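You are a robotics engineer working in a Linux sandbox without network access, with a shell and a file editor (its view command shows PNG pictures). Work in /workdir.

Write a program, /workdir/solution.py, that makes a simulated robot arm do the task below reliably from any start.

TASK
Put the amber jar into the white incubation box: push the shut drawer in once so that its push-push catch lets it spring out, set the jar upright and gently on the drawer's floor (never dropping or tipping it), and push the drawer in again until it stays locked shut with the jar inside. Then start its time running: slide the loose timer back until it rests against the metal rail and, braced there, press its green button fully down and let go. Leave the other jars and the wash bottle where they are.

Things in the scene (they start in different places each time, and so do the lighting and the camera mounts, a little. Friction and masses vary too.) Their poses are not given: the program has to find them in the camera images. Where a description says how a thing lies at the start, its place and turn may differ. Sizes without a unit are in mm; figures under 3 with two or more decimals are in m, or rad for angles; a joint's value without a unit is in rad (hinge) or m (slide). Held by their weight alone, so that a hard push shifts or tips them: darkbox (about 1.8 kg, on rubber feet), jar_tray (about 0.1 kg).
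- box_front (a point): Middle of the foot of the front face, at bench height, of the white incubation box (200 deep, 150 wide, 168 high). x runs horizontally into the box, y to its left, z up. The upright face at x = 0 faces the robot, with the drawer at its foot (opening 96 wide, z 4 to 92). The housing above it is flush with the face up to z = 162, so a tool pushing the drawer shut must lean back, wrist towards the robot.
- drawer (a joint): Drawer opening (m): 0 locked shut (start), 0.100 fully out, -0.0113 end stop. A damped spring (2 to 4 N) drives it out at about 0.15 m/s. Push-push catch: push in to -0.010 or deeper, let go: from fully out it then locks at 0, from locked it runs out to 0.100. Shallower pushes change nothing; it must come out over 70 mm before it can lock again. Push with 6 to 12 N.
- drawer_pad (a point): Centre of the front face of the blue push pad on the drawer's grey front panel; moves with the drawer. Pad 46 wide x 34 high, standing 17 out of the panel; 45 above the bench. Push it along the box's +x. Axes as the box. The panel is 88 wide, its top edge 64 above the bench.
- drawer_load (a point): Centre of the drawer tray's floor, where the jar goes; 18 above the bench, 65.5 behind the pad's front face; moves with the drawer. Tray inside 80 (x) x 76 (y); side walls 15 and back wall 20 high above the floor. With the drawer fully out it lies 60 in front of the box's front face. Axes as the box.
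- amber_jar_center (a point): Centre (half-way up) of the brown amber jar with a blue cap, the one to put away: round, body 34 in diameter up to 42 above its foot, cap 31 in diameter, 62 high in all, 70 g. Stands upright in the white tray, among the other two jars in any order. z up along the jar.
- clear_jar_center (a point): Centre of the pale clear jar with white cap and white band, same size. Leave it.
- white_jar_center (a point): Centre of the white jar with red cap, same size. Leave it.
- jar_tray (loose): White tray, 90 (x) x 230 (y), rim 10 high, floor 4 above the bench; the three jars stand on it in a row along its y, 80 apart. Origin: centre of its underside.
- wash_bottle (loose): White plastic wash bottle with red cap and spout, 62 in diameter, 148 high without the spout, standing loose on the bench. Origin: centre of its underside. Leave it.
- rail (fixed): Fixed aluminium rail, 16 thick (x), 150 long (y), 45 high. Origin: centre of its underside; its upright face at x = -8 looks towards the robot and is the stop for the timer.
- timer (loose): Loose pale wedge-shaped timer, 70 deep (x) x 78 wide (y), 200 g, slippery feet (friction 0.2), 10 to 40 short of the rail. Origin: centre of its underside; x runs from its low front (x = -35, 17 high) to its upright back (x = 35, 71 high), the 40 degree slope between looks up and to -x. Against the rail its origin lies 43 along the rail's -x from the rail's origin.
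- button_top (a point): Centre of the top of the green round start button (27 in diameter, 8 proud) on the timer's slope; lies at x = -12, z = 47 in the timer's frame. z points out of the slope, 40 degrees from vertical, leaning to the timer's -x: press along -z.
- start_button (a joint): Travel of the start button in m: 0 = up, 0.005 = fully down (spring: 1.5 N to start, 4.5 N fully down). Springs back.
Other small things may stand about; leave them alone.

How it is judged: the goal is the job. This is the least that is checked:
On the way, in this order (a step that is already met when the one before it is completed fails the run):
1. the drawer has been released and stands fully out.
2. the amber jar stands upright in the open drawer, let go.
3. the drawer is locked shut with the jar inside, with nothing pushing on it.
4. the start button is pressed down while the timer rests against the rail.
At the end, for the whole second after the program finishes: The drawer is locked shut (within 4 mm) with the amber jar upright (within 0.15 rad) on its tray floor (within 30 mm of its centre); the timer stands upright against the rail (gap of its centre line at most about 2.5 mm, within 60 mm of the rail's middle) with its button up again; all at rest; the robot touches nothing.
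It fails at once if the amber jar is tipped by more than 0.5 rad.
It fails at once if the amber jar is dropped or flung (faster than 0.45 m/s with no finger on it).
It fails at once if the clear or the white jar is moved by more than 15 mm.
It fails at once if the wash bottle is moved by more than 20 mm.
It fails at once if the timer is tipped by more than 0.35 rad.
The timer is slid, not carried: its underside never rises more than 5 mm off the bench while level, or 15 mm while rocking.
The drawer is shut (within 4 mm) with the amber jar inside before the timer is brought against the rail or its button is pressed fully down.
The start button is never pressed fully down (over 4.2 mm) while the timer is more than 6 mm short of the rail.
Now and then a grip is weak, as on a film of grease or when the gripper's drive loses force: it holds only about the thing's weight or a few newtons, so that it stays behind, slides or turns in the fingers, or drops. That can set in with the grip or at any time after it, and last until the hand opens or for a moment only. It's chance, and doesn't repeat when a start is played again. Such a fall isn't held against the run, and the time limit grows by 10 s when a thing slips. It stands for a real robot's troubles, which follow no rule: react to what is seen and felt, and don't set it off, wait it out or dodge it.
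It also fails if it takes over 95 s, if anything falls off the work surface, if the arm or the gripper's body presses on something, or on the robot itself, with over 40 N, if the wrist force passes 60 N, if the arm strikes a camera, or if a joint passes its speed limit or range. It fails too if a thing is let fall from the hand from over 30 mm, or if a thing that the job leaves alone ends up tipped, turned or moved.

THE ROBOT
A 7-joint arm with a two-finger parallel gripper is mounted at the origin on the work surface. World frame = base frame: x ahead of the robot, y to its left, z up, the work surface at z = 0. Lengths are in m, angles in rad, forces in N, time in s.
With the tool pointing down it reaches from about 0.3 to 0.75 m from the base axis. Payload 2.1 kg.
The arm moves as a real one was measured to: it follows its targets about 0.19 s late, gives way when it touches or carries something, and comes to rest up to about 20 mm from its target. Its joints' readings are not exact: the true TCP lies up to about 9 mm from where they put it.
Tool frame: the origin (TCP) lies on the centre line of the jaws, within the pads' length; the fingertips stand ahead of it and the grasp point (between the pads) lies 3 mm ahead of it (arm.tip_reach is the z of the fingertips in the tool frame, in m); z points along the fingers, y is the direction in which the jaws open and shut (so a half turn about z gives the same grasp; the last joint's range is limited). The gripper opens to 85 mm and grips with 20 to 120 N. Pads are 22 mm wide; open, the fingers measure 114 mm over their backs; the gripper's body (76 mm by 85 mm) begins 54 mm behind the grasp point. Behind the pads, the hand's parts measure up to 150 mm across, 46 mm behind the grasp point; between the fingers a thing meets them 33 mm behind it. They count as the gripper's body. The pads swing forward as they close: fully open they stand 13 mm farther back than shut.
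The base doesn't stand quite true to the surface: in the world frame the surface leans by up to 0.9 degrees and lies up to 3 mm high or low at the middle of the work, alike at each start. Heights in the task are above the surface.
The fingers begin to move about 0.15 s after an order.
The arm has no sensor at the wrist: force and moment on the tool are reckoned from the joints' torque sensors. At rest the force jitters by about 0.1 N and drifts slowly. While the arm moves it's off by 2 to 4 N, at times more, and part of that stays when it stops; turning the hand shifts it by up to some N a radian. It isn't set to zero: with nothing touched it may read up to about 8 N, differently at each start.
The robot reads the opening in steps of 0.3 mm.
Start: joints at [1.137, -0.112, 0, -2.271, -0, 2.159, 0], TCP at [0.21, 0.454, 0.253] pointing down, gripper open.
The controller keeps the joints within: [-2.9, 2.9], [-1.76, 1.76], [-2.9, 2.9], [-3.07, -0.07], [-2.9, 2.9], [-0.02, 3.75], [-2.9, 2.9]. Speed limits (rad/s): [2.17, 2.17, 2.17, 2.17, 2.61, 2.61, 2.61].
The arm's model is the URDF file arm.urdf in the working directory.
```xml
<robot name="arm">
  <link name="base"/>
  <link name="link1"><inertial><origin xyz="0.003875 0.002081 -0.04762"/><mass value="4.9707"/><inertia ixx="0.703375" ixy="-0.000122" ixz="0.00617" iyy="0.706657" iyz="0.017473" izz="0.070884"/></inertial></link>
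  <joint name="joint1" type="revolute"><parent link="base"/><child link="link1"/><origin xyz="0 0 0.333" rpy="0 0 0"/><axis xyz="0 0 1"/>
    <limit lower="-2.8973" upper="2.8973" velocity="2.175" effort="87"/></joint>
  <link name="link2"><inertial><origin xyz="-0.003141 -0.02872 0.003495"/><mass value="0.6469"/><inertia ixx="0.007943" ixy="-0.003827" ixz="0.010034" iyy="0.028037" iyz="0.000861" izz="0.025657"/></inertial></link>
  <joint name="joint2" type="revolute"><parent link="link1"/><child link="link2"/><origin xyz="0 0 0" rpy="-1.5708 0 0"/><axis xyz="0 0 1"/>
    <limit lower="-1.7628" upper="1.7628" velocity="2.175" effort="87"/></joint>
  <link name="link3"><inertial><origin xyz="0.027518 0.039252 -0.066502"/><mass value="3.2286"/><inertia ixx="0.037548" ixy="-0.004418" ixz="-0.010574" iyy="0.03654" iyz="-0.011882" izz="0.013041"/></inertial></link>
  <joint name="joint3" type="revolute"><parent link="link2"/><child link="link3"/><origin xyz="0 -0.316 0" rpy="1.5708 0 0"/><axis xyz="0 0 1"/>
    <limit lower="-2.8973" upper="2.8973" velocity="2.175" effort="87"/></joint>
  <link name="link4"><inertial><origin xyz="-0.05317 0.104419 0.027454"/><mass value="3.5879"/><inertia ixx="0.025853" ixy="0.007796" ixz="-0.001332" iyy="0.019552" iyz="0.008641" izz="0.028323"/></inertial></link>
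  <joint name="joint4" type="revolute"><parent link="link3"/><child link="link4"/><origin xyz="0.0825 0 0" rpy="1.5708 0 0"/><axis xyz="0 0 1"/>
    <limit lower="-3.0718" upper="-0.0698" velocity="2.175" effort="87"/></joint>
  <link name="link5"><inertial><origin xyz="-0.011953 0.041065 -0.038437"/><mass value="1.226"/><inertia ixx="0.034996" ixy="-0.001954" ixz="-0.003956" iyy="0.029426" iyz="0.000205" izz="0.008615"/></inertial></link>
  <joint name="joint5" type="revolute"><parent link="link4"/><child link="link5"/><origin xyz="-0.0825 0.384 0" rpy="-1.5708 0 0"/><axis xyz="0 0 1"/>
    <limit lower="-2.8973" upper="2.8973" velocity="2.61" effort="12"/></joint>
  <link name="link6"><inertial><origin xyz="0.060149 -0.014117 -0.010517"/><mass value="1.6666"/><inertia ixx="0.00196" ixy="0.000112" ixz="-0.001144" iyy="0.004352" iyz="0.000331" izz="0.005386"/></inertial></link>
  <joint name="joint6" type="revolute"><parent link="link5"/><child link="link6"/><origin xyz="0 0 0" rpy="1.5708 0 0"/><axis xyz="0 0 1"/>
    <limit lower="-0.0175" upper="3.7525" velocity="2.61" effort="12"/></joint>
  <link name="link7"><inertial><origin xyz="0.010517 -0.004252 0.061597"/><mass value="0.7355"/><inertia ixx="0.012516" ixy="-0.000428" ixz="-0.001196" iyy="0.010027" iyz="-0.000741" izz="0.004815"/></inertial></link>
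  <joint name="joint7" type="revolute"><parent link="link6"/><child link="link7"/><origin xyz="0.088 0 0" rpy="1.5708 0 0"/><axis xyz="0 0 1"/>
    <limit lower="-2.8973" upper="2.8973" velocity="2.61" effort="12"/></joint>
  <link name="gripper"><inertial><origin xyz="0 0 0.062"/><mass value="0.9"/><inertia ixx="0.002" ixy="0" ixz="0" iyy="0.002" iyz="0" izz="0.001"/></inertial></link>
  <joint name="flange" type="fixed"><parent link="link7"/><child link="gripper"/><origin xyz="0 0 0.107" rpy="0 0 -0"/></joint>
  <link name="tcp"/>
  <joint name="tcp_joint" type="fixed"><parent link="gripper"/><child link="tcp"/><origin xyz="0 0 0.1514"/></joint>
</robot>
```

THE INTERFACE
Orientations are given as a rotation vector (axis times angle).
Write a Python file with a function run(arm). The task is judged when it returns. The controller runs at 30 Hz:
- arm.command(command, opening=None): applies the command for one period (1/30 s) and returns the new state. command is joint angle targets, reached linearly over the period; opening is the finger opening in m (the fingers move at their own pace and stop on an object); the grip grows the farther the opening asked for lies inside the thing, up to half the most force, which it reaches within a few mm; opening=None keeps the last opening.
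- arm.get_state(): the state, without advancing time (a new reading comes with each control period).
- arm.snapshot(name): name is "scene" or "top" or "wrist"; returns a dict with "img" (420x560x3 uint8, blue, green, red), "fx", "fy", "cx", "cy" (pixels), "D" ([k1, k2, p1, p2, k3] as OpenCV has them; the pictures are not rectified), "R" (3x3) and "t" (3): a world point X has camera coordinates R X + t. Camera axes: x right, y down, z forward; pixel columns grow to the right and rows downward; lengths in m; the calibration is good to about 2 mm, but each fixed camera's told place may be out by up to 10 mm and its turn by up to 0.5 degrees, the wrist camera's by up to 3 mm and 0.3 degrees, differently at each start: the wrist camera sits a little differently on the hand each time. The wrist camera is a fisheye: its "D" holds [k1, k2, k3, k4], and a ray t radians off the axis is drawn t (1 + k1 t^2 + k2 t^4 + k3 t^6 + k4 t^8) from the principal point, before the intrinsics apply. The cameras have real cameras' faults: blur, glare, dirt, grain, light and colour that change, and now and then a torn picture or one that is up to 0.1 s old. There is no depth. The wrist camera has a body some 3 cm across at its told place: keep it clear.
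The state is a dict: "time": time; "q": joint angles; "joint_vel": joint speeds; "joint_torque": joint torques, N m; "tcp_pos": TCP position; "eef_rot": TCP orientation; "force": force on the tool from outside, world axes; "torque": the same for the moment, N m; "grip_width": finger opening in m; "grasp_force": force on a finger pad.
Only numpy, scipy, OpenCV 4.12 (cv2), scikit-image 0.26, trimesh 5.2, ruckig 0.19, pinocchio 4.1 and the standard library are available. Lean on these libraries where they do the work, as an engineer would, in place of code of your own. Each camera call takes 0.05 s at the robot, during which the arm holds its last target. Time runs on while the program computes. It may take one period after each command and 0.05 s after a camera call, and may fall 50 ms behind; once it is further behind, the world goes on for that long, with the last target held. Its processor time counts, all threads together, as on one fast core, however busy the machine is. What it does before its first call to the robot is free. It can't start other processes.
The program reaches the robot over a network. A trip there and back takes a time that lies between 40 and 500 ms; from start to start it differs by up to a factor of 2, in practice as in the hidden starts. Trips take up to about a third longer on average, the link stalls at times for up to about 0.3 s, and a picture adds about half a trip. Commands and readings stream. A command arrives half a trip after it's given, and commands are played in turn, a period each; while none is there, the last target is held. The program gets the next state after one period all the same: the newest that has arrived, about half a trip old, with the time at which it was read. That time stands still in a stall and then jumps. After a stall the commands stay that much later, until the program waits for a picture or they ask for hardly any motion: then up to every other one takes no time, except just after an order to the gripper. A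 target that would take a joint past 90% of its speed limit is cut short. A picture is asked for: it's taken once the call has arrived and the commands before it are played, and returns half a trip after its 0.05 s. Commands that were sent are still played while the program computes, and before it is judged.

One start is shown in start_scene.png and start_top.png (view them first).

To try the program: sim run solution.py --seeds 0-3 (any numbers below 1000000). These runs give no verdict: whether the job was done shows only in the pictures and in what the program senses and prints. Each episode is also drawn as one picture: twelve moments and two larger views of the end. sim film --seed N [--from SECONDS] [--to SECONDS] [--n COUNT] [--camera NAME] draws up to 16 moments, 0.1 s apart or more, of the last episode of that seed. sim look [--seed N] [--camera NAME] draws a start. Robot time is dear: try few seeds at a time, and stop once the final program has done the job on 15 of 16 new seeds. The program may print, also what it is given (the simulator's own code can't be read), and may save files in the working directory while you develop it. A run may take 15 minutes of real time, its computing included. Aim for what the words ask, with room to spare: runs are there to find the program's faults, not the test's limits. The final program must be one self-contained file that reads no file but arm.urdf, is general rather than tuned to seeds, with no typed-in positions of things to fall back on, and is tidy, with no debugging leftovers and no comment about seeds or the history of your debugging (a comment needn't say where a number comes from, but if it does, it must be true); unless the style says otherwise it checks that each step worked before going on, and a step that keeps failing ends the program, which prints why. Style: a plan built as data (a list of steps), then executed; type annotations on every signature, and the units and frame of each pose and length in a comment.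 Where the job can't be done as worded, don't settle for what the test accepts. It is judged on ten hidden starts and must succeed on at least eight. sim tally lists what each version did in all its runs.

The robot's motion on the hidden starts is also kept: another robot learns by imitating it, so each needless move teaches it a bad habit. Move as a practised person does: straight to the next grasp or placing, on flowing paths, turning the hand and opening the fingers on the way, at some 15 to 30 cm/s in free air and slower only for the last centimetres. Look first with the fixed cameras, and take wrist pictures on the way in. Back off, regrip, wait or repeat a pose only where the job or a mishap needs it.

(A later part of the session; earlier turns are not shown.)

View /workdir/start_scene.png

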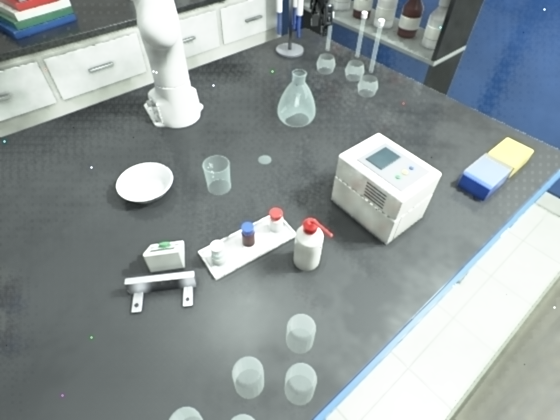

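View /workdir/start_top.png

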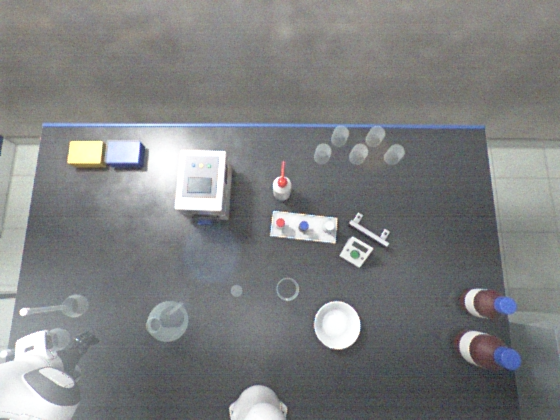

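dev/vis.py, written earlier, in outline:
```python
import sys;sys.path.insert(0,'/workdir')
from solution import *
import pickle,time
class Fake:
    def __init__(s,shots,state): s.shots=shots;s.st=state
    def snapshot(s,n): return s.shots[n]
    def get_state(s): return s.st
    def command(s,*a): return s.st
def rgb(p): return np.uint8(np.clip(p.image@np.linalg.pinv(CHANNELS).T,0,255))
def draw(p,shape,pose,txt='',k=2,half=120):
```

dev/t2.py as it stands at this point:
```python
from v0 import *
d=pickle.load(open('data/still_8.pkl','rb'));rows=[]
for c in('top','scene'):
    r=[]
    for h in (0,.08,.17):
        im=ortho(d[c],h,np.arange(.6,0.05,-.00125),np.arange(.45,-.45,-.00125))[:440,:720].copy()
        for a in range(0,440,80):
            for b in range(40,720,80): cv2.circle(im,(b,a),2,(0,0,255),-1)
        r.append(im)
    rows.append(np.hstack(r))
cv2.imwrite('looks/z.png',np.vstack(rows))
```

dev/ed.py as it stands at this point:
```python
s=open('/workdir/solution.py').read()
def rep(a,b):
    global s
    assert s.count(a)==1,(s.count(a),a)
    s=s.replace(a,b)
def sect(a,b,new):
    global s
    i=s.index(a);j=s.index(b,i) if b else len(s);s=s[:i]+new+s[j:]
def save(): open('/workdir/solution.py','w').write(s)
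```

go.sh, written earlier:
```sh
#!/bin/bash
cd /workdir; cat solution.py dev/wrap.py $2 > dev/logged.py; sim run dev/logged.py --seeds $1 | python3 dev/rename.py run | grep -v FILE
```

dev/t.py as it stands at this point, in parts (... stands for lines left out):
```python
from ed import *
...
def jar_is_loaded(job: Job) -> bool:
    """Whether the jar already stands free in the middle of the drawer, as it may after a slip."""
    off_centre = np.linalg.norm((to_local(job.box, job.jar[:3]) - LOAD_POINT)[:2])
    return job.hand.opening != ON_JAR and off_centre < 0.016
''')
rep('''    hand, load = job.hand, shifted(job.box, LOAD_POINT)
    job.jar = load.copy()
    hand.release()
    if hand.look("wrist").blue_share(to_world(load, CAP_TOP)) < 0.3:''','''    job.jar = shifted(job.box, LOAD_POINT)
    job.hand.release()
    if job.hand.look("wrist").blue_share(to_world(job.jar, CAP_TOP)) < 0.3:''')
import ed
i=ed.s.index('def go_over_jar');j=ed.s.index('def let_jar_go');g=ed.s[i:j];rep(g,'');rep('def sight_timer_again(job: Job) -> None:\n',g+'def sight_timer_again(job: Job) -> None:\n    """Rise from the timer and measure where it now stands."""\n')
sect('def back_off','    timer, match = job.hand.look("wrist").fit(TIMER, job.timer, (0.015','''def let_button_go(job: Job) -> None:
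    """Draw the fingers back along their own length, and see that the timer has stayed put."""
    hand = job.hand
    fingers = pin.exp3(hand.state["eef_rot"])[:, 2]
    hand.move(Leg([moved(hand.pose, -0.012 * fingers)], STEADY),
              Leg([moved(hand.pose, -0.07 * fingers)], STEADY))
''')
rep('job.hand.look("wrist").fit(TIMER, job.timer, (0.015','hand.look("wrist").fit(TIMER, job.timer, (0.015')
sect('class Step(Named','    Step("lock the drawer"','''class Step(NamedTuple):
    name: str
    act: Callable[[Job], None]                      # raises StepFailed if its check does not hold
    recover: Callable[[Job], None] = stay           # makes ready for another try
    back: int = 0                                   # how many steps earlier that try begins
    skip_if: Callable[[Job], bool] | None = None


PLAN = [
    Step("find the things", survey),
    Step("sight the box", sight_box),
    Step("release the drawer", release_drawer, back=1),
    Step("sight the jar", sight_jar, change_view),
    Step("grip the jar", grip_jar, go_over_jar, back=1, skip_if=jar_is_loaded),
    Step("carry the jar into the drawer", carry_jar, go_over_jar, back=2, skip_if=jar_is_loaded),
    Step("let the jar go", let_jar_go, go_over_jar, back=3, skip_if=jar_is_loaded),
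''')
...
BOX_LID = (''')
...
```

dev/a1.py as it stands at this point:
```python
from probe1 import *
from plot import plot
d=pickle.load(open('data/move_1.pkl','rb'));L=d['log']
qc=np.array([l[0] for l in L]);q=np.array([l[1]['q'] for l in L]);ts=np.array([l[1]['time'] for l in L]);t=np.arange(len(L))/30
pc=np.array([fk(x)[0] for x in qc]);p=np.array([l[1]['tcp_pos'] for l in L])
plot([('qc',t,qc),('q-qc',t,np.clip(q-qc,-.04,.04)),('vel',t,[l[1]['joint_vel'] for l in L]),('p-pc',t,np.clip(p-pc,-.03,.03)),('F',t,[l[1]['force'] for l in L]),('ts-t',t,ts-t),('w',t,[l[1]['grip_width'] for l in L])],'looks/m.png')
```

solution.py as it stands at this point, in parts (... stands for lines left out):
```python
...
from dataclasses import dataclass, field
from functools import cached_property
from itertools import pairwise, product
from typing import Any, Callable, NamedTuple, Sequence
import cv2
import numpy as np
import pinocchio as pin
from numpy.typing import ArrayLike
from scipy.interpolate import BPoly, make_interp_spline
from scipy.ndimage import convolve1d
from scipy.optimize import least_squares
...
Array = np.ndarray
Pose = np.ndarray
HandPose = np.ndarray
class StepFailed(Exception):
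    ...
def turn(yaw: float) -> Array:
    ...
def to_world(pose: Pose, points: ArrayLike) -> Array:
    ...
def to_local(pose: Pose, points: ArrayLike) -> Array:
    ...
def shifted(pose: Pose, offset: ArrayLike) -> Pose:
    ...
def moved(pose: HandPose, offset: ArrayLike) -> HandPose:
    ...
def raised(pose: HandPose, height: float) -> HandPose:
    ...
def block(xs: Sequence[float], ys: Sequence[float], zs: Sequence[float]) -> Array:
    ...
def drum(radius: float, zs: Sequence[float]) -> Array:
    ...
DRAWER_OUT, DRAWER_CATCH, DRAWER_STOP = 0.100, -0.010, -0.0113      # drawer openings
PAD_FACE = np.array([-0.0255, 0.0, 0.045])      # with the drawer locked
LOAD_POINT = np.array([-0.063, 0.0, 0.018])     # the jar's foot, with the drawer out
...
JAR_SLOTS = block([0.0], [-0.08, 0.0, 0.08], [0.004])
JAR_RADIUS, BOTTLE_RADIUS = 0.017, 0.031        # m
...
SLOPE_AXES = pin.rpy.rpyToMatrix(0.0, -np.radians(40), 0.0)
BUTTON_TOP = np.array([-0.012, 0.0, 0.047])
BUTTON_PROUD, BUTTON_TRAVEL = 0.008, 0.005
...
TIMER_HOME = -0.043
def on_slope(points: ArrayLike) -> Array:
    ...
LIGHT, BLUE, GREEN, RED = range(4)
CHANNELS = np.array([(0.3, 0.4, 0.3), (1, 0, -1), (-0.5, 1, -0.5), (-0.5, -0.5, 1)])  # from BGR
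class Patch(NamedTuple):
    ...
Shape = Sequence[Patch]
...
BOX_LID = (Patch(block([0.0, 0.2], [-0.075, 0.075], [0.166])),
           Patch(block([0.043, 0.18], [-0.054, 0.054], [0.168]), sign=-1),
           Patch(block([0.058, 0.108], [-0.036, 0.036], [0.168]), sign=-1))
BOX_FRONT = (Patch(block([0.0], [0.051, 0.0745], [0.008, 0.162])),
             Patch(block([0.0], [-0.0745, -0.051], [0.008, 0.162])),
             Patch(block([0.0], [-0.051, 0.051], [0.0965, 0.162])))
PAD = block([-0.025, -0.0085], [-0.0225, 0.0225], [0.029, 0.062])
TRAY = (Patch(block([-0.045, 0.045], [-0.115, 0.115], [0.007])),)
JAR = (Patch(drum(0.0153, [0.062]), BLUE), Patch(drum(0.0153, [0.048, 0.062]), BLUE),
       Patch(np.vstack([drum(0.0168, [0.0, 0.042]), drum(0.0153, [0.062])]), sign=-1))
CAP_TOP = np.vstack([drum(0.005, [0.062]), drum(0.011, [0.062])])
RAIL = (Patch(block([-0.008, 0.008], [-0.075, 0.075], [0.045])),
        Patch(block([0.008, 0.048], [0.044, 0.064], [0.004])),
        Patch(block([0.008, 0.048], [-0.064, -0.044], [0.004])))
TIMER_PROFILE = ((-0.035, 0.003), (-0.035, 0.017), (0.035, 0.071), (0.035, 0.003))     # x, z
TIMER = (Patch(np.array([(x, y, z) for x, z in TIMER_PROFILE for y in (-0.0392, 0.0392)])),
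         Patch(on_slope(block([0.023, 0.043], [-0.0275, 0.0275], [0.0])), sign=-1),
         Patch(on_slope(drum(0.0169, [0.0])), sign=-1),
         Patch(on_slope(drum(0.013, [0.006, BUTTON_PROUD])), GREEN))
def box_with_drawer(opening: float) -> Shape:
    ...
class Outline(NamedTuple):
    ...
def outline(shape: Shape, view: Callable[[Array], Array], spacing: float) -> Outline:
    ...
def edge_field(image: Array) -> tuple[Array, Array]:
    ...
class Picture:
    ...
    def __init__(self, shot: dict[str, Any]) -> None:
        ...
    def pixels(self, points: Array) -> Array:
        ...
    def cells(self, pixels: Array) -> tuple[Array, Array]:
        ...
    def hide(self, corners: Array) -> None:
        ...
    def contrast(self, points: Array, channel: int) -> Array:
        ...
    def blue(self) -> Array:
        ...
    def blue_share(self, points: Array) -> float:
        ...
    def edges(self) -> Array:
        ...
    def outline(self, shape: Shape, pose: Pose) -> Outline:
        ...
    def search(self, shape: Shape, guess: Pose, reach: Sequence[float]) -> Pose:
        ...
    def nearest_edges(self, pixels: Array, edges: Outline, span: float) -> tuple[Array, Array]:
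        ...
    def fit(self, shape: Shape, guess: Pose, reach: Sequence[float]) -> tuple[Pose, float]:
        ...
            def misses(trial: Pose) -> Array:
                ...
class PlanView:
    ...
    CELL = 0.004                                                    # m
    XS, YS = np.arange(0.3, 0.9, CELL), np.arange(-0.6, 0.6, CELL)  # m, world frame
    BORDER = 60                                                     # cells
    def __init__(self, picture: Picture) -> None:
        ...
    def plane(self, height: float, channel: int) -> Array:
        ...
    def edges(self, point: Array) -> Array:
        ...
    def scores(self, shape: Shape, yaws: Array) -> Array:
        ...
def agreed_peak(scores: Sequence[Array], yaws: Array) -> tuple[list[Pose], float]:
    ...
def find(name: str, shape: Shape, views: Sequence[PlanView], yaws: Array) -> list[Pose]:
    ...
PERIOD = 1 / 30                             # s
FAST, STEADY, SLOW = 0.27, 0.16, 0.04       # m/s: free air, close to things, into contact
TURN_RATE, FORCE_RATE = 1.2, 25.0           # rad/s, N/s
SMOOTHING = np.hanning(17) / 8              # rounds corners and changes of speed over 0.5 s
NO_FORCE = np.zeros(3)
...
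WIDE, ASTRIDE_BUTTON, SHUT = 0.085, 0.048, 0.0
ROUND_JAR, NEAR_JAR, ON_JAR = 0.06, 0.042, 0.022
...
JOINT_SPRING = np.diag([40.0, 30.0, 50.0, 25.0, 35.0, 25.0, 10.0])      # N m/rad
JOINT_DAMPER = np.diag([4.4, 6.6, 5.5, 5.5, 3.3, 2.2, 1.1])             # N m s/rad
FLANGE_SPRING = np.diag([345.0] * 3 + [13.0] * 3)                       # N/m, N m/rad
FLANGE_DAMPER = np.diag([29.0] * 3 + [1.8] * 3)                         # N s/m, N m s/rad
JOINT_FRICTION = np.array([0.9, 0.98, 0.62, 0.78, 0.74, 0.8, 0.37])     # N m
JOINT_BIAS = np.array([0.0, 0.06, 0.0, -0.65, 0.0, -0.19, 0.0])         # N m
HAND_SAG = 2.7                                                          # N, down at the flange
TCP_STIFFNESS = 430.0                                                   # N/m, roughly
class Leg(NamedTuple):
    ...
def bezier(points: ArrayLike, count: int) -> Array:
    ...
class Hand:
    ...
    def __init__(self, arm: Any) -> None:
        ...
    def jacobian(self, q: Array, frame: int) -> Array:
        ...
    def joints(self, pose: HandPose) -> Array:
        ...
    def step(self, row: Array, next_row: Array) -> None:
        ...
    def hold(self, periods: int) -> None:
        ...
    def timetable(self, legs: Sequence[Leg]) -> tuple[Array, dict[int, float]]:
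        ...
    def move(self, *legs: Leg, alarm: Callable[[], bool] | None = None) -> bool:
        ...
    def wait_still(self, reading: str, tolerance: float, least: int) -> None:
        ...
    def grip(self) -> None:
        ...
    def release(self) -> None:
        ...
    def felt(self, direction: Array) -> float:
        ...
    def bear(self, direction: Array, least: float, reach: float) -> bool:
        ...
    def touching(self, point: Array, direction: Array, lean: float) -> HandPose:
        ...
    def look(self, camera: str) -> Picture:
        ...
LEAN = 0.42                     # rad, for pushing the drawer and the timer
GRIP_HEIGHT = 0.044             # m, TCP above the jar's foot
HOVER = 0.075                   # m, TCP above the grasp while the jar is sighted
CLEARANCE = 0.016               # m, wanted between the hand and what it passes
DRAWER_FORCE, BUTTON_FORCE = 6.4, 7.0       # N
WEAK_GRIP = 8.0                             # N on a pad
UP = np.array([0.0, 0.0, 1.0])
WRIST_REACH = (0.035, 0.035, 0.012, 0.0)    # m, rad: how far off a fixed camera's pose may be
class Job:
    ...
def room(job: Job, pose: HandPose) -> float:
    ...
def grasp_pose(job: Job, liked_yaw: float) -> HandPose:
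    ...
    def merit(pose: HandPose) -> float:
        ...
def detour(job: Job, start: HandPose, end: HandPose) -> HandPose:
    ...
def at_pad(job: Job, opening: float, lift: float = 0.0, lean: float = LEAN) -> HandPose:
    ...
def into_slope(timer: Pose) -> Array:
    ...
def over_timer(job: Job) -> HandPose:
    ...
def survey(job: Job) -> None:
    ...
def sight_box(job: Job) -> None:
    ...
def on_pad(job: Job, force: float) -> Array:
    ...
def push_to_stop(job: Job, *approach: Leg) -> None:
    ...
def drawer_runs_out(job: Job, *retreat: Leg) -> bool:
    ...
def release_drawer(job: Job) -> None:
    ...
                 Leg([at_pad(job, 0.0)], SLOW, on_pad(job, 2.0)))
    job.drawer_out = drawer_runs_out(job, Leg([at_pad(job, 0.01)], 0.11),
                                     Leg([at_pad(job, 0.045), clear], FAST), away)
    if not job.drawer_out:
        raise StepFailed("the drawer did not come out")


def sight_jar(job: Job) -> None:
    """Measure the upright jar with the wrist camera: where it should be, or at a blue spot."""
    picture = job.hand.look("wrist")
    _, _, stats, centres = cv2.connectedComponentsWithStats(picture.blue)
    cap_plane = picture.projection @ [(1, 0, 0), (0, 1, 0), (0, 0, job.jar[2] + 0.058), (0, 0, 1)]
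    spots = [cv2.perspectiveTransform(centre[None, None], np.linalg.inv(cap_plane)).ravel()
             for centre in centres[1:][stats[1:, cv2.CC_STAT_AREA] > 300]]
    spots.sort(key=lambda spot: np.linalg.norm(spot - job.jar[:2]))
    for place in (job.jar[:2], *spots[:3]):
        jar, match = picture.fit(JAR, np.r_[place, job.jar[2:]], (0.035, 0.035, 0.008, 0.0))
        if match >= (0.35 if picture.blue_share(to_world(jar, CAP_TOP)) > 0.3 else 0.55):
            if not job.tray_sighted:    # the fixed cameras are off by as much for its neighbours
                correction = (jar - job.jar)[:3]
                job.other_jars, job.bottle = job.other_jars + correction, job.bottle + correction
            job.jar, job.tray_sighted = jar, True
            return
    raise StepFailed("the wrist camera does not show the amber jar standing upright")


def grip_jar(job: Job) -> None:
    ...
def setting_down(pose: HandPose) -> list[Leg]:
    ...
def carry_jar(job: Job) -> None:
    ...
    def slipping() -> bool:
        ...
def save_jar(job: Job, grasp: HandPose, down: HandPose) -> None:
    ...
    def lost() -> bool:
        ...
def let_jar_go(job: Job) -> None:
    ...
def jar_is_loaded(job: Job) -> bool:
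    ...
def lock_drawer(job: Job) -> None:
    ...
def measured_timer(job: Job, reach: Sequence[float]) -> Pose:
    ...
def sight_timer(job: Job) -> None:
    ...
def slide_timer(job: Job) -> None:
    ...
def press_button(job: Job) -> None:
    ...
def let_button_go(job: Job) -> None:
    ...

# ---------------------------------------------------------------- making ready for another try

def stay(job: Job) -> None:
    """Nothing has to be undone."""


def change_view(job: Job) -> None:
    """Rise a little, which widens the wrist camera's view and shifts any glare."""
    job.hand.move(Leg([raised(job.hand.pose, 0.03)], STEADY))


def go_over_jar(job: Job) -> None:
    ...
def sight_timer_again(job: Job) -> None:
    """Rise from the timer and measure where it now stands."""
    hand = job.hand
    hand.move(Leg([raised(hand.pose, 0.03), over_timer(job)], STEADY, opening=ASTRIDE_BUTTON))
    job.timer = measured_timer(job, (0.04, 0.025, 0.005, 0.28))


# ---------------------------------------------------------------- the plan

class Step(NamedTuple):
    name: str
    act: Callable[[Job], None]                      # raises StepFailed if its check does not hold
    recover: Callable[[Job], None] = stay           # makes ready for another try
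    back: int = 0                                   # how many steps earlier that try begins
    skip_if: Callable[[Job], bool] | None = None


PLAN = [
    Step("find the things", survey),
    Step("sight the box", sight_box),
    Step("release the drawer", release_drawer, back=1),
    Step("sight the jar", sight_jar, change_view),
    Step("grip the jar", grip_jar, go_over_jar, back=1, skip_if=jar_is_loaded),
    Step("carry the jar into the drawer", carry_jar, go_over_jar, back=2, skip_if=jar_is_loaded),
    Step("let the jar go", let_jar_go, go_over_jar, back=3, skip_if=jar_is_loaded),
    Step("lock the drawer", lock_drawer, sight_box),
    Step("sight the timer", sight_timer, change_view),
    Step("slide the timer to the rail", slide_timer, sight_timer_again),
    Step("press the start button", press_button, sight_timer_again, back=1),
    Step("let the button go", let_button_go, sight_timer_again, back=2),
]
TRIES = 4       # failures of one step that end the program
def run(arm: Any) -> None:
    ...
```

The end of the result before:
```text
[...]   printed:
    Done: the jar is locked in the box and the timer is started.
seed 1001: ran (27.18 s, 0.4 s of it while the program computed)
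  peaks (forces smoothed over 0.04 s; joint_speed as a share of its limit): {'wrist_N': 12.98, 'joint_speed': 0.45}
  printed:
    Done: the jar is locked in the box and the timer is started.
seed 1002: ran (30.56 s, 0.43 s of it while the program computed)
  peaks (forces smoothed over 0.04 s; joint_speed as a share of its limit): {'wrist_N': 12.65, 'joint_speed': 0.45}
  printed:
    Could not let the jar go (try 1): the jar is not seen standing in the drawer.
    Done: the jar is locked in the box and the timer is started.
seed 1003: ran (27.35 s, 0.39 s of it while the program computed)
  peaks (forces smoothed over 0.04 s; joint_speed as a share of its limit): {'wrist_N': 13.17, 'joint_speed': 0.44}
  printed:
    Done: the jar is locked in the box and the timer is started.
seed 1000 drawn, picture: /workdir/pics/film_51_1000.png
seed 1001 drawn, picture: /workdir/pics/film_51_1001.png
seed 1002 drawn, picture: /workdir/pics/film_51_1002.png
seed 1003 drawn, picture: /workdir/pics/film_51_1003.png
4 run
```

```bash
cd /workdir; cp pics/film_51_1002.png looks/f1002.png; dev/go.sh 1002; cat > dev/t2.py <<'E'
from vis import *
import glob
ims=[]
for f in sorted(glob.glob('data/run_*.pkl')):
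    d=pickle.load(open(f,'rb'))
    for tag,n,s,state in d['pics']:
        if tag.startswith('let the jar'):
            p=Hand(Fake({'wrist':s},state)).look('wrist');k=[m[1] for m in d['marks'] if m[0].startswith('let the jar')][0];g=np.r_[d['log'][k-1][2][:3]-[0,0,.043],0]
            b=p.blue_share(to_world(g,CAP_TOP));m=p.fit(JAR,g,(.008,.008,.005,0))[1]
            ims.append(draw(p,[Patch(CAP_TOP)],g,f'{f[9:-4]} {b:.2f} {m:.2f} w{state["grip_width"]:.3f}',1.5))
sheet(ims,5,'looks/z.png')
E
python3 dev/t2.py
```

View /workdir/looks/z.png

```text
seed 1002: ran (30.89 s, 0.57 s of it while the program computed)
  peaks (forces smoothed over 0.04 s; joint_speed as a share of its limit): {'wrist_N': 12.7, 'joint_speed': 0.39}
  printed:
       felt release the  7.9 sensed 7.9 pad 8.5 err [-0.1 -0.7 -0.4]
       felt carry the ja 3.1 sensed 3.5 pad 119.7 err [-0.2  0.8 -0.1]
    Could not let the jar go (try 1): the jar is not seen standing in the drawer.
    Could not sight the jar (try 1): the wrist camera does not show the amber jar standing upright.
       felt lock the dra 7.9 sensed 9.6 pad 7.9 err [ 1.2 -2.6  0. ]
       felt slide the ti 3.2 sensed 3.2 pad 5.1 err [ 2.3 -0.9 -0.3]
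       felt press the st 12.1 sensed 12.1 pad 12.7 err [ 0.1 -0.2 -0. ]
    Done: the jar is locked in the box and the timer is started.
seed 1002 drawn, picture: /workdir/pics/film_52_1002.png
1 run
```

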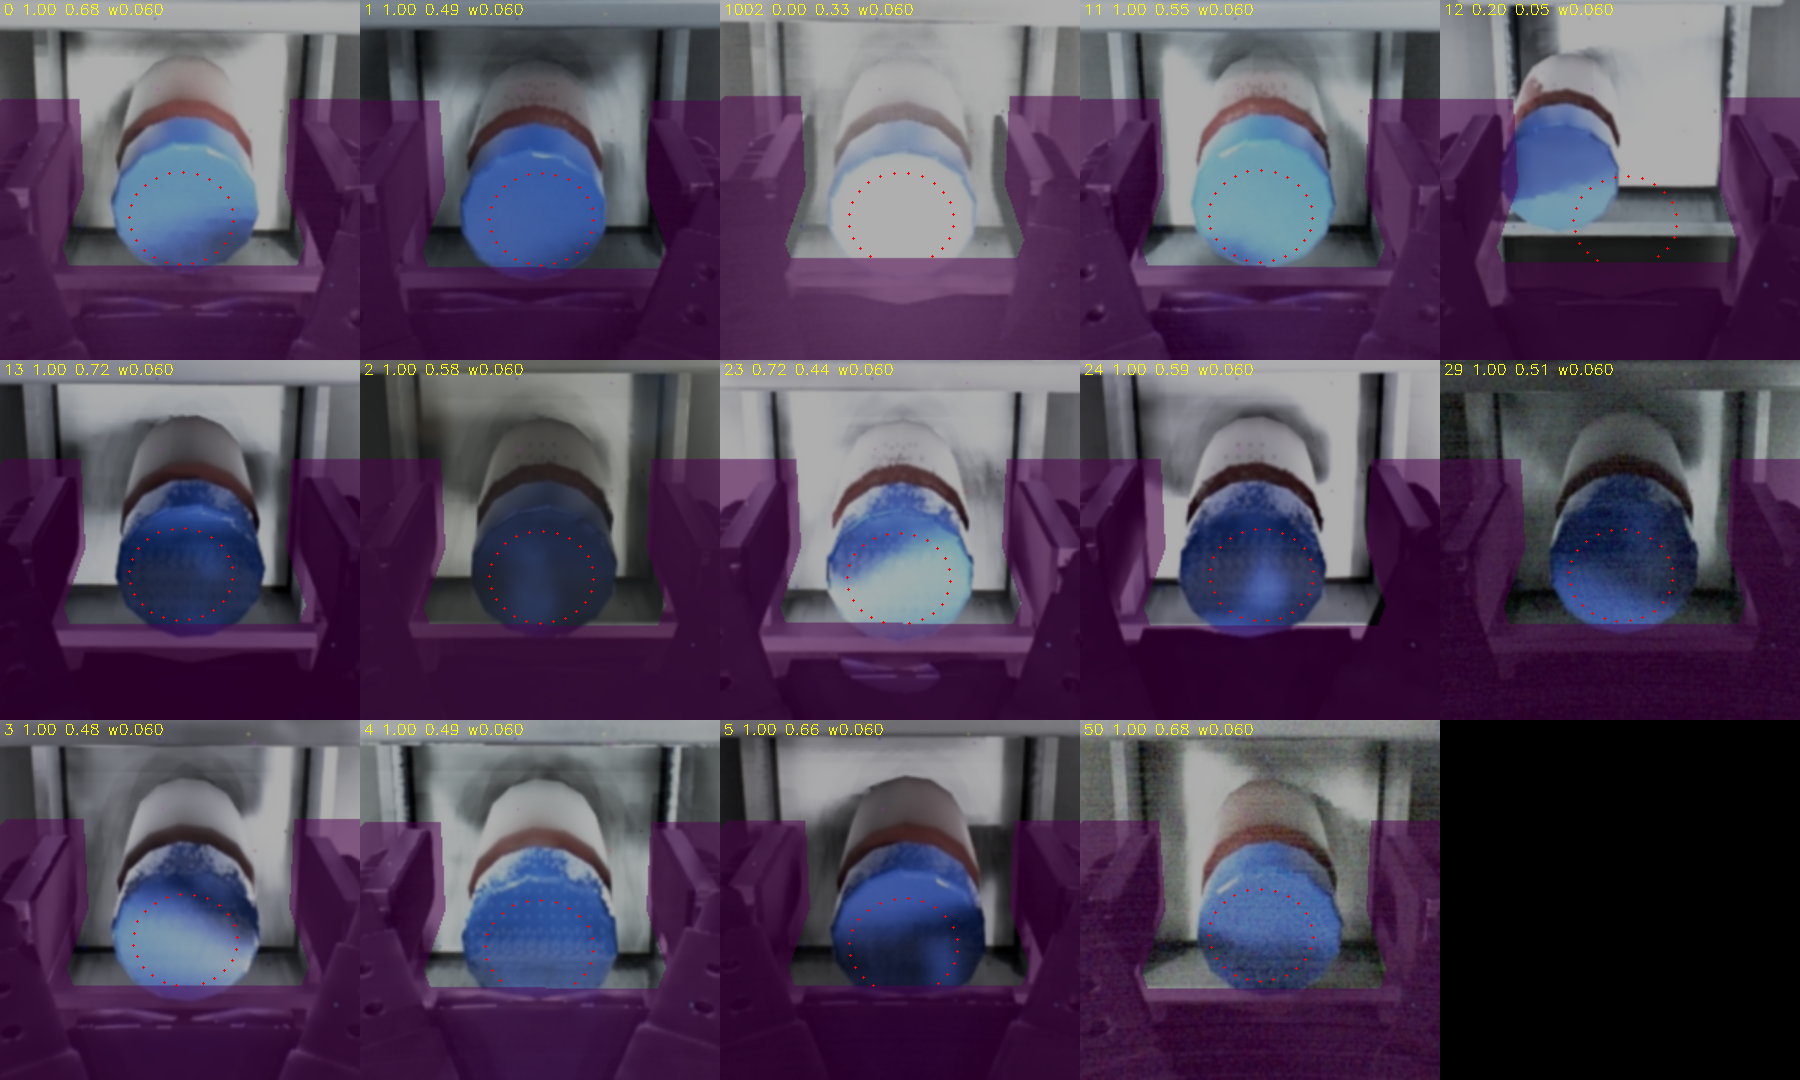

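```bash
cd /workdir; cat > dev/t.py <<'E'
from ed import *
sect('JAR = (Patch','RAIL = (','''CAP_TOP, CAP_SKIRT = drum(0.0153, [0.062]), drum(0.0153, [0.048])
JAR = (Patch(CAP_TOP, BLUE), Patch(np.vstack([CAP_SKIRT, CAP_TOP]), BLUE),
       Patch(np.vstack([drum(0.0168, [0.042]), CAP_TOP]), sign=-1),
       Patch(np.vstack([drum(0.0168, [0.0, 0.042]), CAP_TOP]), sign=-1))
CAP_INSIDE = drum(0.014, [0.052, 0.056])
''')
rep('''def sight_jar(''','''def shows_cap(picture: Picture, jar: Pose) -> bool:
    """Whether there is blue where the jar has its cap; glare may leave only its side blue."""
    return picture.blue_share(to_world(jar, CAP_INSIDE)) > 0.12


def sight_jar(''')
rep('(0.35 if picture.blue_share(to_world(jar, CAP_TOP)) > 0.3 else 0.55)','(0.3 if shows_cap(picture, jar) else 0.45)')
rep('if job.hand.look("wrist").blue_share(to_world(job.jar, CAP_TOP)) < 0.3:','if not shows_cap(job.hand.look("wrist"), job.jar):')
sect('def change_view','def go_over_jar','''def view_jar_aslant(job: Job) -> None:
    """Draw back and up a little, which widens the view and shifts any glare off the cap."""
    offset = (-0.035, 0.0, 0.02)    # m, box axes
    job.hand.move(Leg([moved(job.hand.pose, turn(job.box[3]) @ offset)], STEADY))


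def view_timer_steeper(job: Job) -> None:
    """Rise a little, which shifts any glare off the timer's slope."""
    job.hand.move(Leg([raised(job.hand.pose, 0.04)], STEADY))


''')
rep('sight_jar, change_view','sight_jar, view_jar_aslant');rep('sight_timer, change_view','sight_timer, view_timer_steeper')
save()
E
python3 dev/t.py; cat > dev/t2.py <<'E'
from vis import *
import glob
ims=[]
for f in sorted(glob.glob('data/run_*.pkl')):
    d=pickle.load(open(f,'rb'))
    for i,(tag,n,s,state) in enumerate(d['pics']):
        if 'the jar' not in tag: continue
        p=Hand(Fake({'wrist':s},state)).look('wrist')
        if tag.startswith('let'):
            k=[m[1] for m in d['marks'] if m[0].startswith('let the jar')][0];g=np.r_[d['log'][k-1][2][:3]-[0,0,.043],0]
            print(f,'share %.2f'%p.blue_share(to_world(g,CAP_INSIDE)))
        else:
            F=[x for x in d['fits'] if x[0]==i][0];g=F[2].copy();g[:2]=state['tcp_pos'][:2];j,m=p.fit(JAR,g,(.035,.035,.008,0))
            wrong=[p.fit(JAR,g+o,(.035,.035,.008,0)) for o in([0,.08,0,0],[0,-.08,0,0],[-.08,0,0,0])]
            print(f,'%.2f old %.2f'%(m,F[5]),j,shows_cap(p,j),'wrong',[('%.2f'%w[1],int(shows_cap(p,w[0]))) for w in wrong])
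            ims.append(draw(p,JAR,j,f'{f[9:-4]} {m:.2f}',2,80))
sheet(ims,6,'looks/z.png')
E
python3 dev/t2.py
```

View /workdir/looks/z.png

```text
data/run_0.pkl 0.71 old 0.64 [ 0.6615 -0.1783  0.0051  0.0001] True wrong [('0.12', 0), ('0.07', 0), ('0.11', 0)]
data/run_0.pkl 0.82 old 0.79 [ 0.6612 -0.1796  0.0053  0.0013] True wrong [('0.19', 0), ('0.08', 0), ('0.06', 0)]
data/run_0.pkl share 1.00
data/run_1.pkl 0.90 old 0.87 [ 0.5629 -0.1675  0.0051  0.0001] True wrong [('0.45', 0), ('0.06', 0), ('0.00', 0)]
data/run_1.pkl share 1.00
data/run_1002.pkl 0.93 old 0.89 [ 0.5347 -0.1955  0.0067 -0.0003] True wrong [('0.07', 0), ('0.16', 0), ('0.06', 0)]
data/run_1002.pkl share 0.47
data/run_1002.pkl 0.12 old 0.18 [ 0.6163  0.1516  0.0135 -0.001 ] False wrong [('0.06', 0), ('0.10', 0), ('0.25', 1)]
data/run_1002.pkl 0.69 old 0.63 [ 0.6087  0.1667  0.023  -0.0008] True wrong [('0.07', 0), ('0.06', 0), ('0.12', 1)]
data/run_11.pkl 0.83 old 0.84 [ 0.5855 -0.1902  0.0038 -0.0005] True wrong [('0.06', 0), ('0.09', 0), ('0.04', 0)]
data/run_11.pkl share 1.00
data/run_12.pkl 0.77 old 0.77 [ 0.53   -0.1079  0.0058  0.0013] True wrong [('0.08', 0), ('0.06', 0), ('0.10', 0)]
data/run_12.pkl share 0.31
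data/run_13.pkl 0.92 old 0.90 [0.5005 0.0599 0.0054 0.0008] True wrong [('0.00', 0), ('0.14', 0), ('0.08', 0)]
data/run_13.pkl 0.91 old 0.87 [0.5028 0.0602 0.0056 0.0011] True wrong [('0.13', 0), ('0.08', 0), ('0.08', 0)]
data/run_13.pkl share 0.98
data/run_2.pkl 0.79 old 0.73 [ 0.6357 -0.0152  0.0042  0.001 ] True wrong [('0.04', 0), ('0.23', 0), ('0.06', 0)]
data/run_2.pkl share 1.00
data/run_23.pkl 0.83 old 0.79 [ 0.6099 -0.1693  0.0077 -0.0002] True wrong [('0.10', 0), ('0.06', 0), ('0.00', 0)]
data/run_23.pkl share 0.92
data/run_24.pkl 0.66 old 0.67 [ 0.5579  0.0101  0.0035 -0.0002] True wrong [('0.24', 1), ('0.08', 0), ('0.08', 0)]
data/run_24.pkl share 0.90
data/run_29.pkl 0.88 old 0.84 [ 0.4939 -0.1002  0.0051  0.0004] True wrong [('0.23', 0), ('0.10', 0), ('0.09', 0)]
data/run_29.pkl share 1.00
data/run_3.pkl 0.81 old 0.70 [ 0.5826 -0.1465  0.0047  0.    ] True wrong [('0.11', 0), ('0.07', 0), ('0.00', 0)]
data/run_3.pkl share 1.00
data/run_4.pkl 0.92 old 0.94 [ 0.5913 -0.0651  0.0021 -0.0003] True wrong [('0.06', 0), ('0.10', 0), ('0.00', 0)]
data/run_4.pkl share 1.00
data/run_5.pkl 0.88 old 0.84 [ 0.4999 -0.0821  0.0021  0.0001] True wrong [('0.15', 0), ('0.09', 0), ('0.06', 0)]
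data/run_5.pkl share 1.00
data/run_50.pkl 0.88 old 0.88 [ 0.5315 -0.1028  0.0055  0.0001] True wrong [('0.10', 0), ('0.11', 0), ('0.08', 0)]
data/run_50.pkl share 0.98
```

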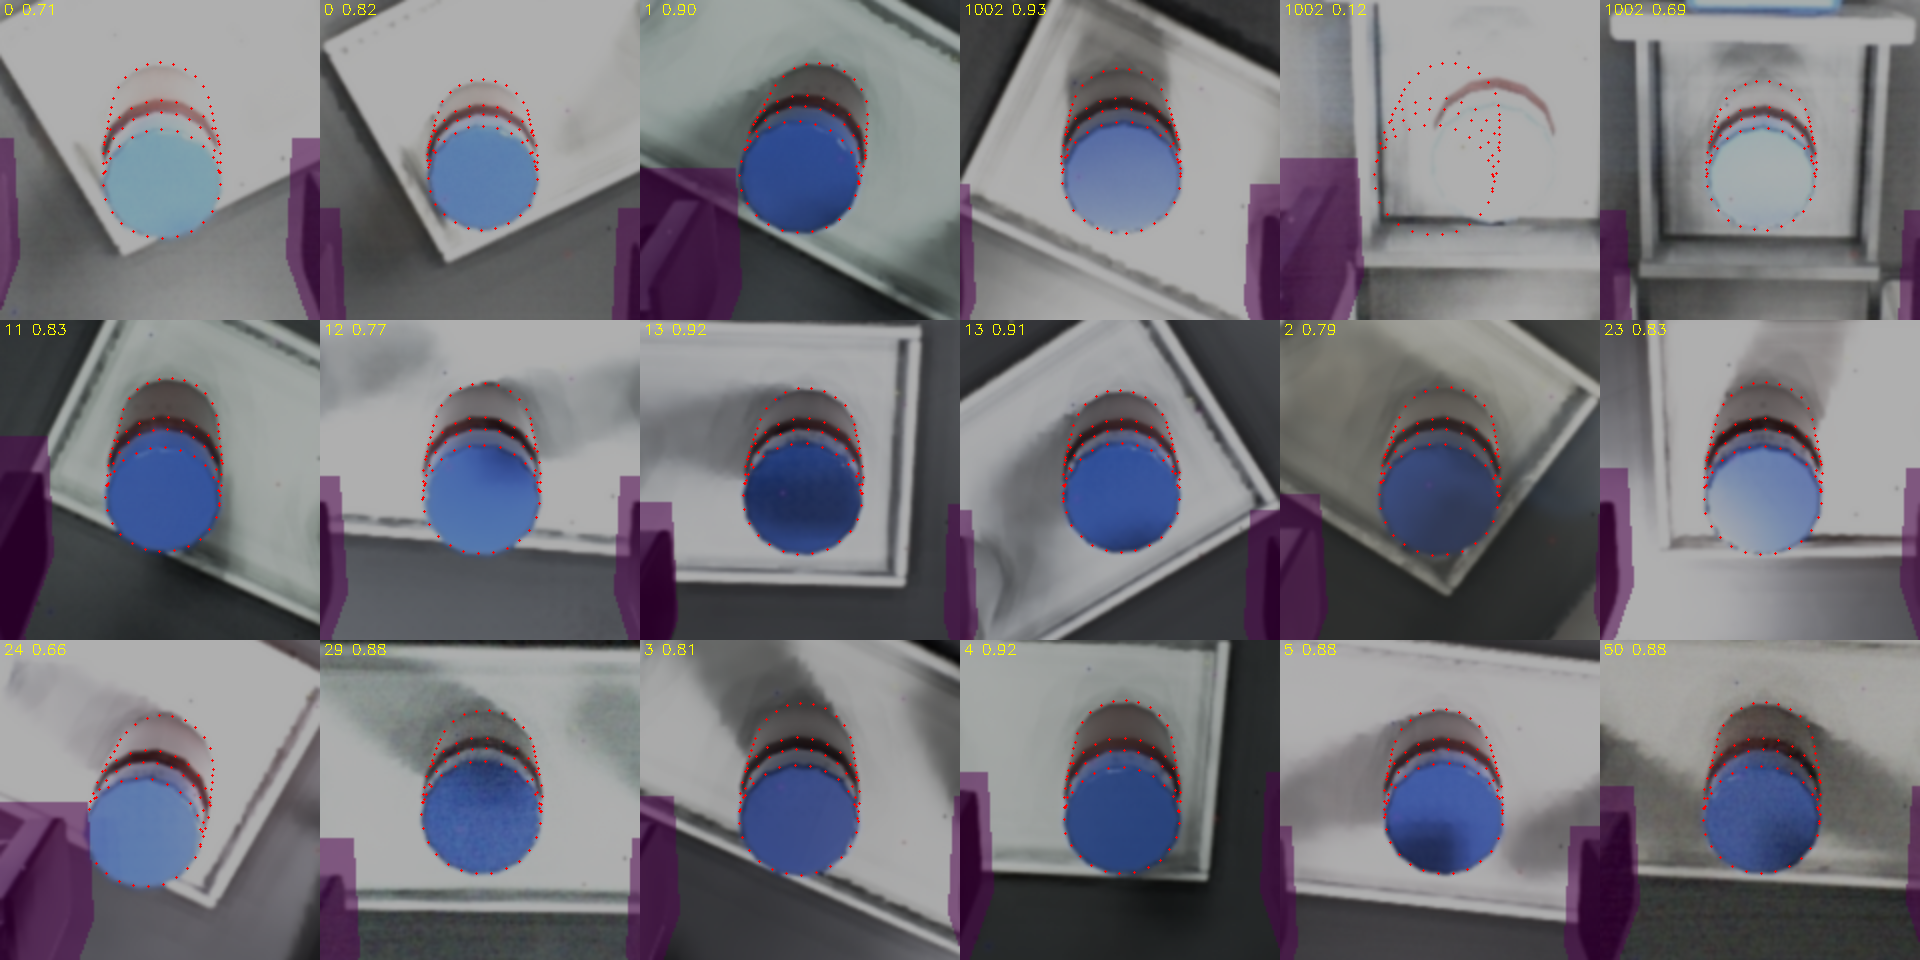

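```bash
cd /workdir; sed -i 's/(0.3 if shows_cap(picture, jar) else 0.45)/(0.4 if shows_cap(picture, jar) else 0.6)/' solution.py; md5sum solution.py; sim run solution.py --seeds 2000-2003 | grep -v printed; sim run solution.py --seeds 2004-2007 | grep -v printed
cat > dev/ends.py <<'E'
import cv2,numpy as np,glob,sys
ims=[]
for s in range(int(sys.argv[1]),int(sys.argv[2])+1):
    im=cv2.imread(sorted(glob.glob(f'pics/film_*_{s}.png'))[-1])
    ims.append(cv2.putText(np.hstack([cv2.resize(im[815:1015,200:400],(400,400)),cv2.resize(im[785:985,740:1040],(600,400),interpolation=cv2.INTER_CUBIC)]),str(s),(5,20),0,.7,(0,255,255),2))
cv2.imwrite('looks/m.png',np.vstack([np.hstack(ims[i:i+2]) for i in range(0,len(ims),2)]))
E
python3 dev/ends.py 2000 2007
```

View /workdir/looks/m.png

```text
4a19be88bedfae6a6844587d96db2bab  solution.py
seed 2000: ran (27.11 s, 0.6 s of it while the program computed)
  peaks (forces smoothed over 0.04 s; joint_speed as a share of its limit): {'wrist_N': 13.0, 'joint_speed': 0.43}
    Done: the jar is locked in the box and the timer is started.
seed 2001: ran (7.68 s, 0.18 s of it while the program computed)
  peaks (forces smoothed over 0.04 s; joint_speed as a share of its limit): {'wrist_N': 1.9, 'joint_speed': 0.27}
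    Could not sight the box (try 1): the wrist camera does not show the box's front.
    Could not sight the box (try 2): the wrist camera does not show the box's front.
    Could not sight the box (try 3): the wrist camera does not show the box's front.
    Could not sight the box (try 4): the wrist camera does not show the box's front.
    Giving up.
seed 2002: ran (27.57 s, 0.58 s of it while the program computed)
  peaks (forces smoothed over 0.04 s; joint_speed as a share of its limit): {'wrist_N': 12.55, 'joint_speed': 0.43}
    Done: the jar is locked in the box and the timer is started.
seed 2003: ran (27.44 s, 0.34 s of it while the program computed)
  peaks (forces smoothed over 0.04 s; joint_speed as a share of its limit): {'wrist_N': 13.95, 'joint_speed': 0.44}
    Done: the jar is locked in the box and the timer is started.
seed 2000 drawn, picture: /workdir/pics/film_56_2000.png
seed 2001 drawn, picture: /workdir/pics/film_56_2001.png
seed 2002 drawn, picture: /workdir/pics/film_56_2002.png
seed 2003 drawn, picture: /workdir/pics/film_56_2003.png
4 run
seed 2004: ran (33.77 s, 0.56 s of it while the program computed)
  peaks (forces smoothed over 0.04 s; joint_speed as a share of its limit): {'wrist_N': 13.3, 'joint_speed': 0.47}
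    Could not carry the jar into the drawer (try 1): the jar slipped in the fingers.
    Done: the jar is locked in the box and the timer is started.
seed 2005: ran (27.22 s, 0.57 s of it while the program computed)
  peaks (forces smoothed over 0.04 s; joint_speed as a share of its limit): {'wrist_N': 13.61, 'joint_speed': 0.45}
    Done: the jar is locked in the box and the timer is started.
seed 2006: ran (27.16 s, 0.51 s of it while the program computed)
  peaks (forces smoothed over 0.04 s; joint_speed as a share of its limit): {'wrist_N': 12.71, 'joint_speed': 0.46}
    Done: the jar is locked in the box and the timer is started.
seed 2007: ran (27.02 s, 0.68 s of it while the program computed)
  peaks (forces smoothed over 0.04 s; joint_speed as a share of its limit): {'wrist_N': 13.2, 'joint_speed': 0.44}
    Done: the jar is locked in the box and the timer is started.
seed 2004 drawn, picture: /workdir/pics/film_60_2004.png
seed 2005 drawn, picture: /workdir/pics/film_60_2005.png
seed 2006 drawn, picture: /workdir/pics/film_60_2006.png
seed 2007 drawn, picture: /workdir/pics/film_60_2007.png
4 run
```

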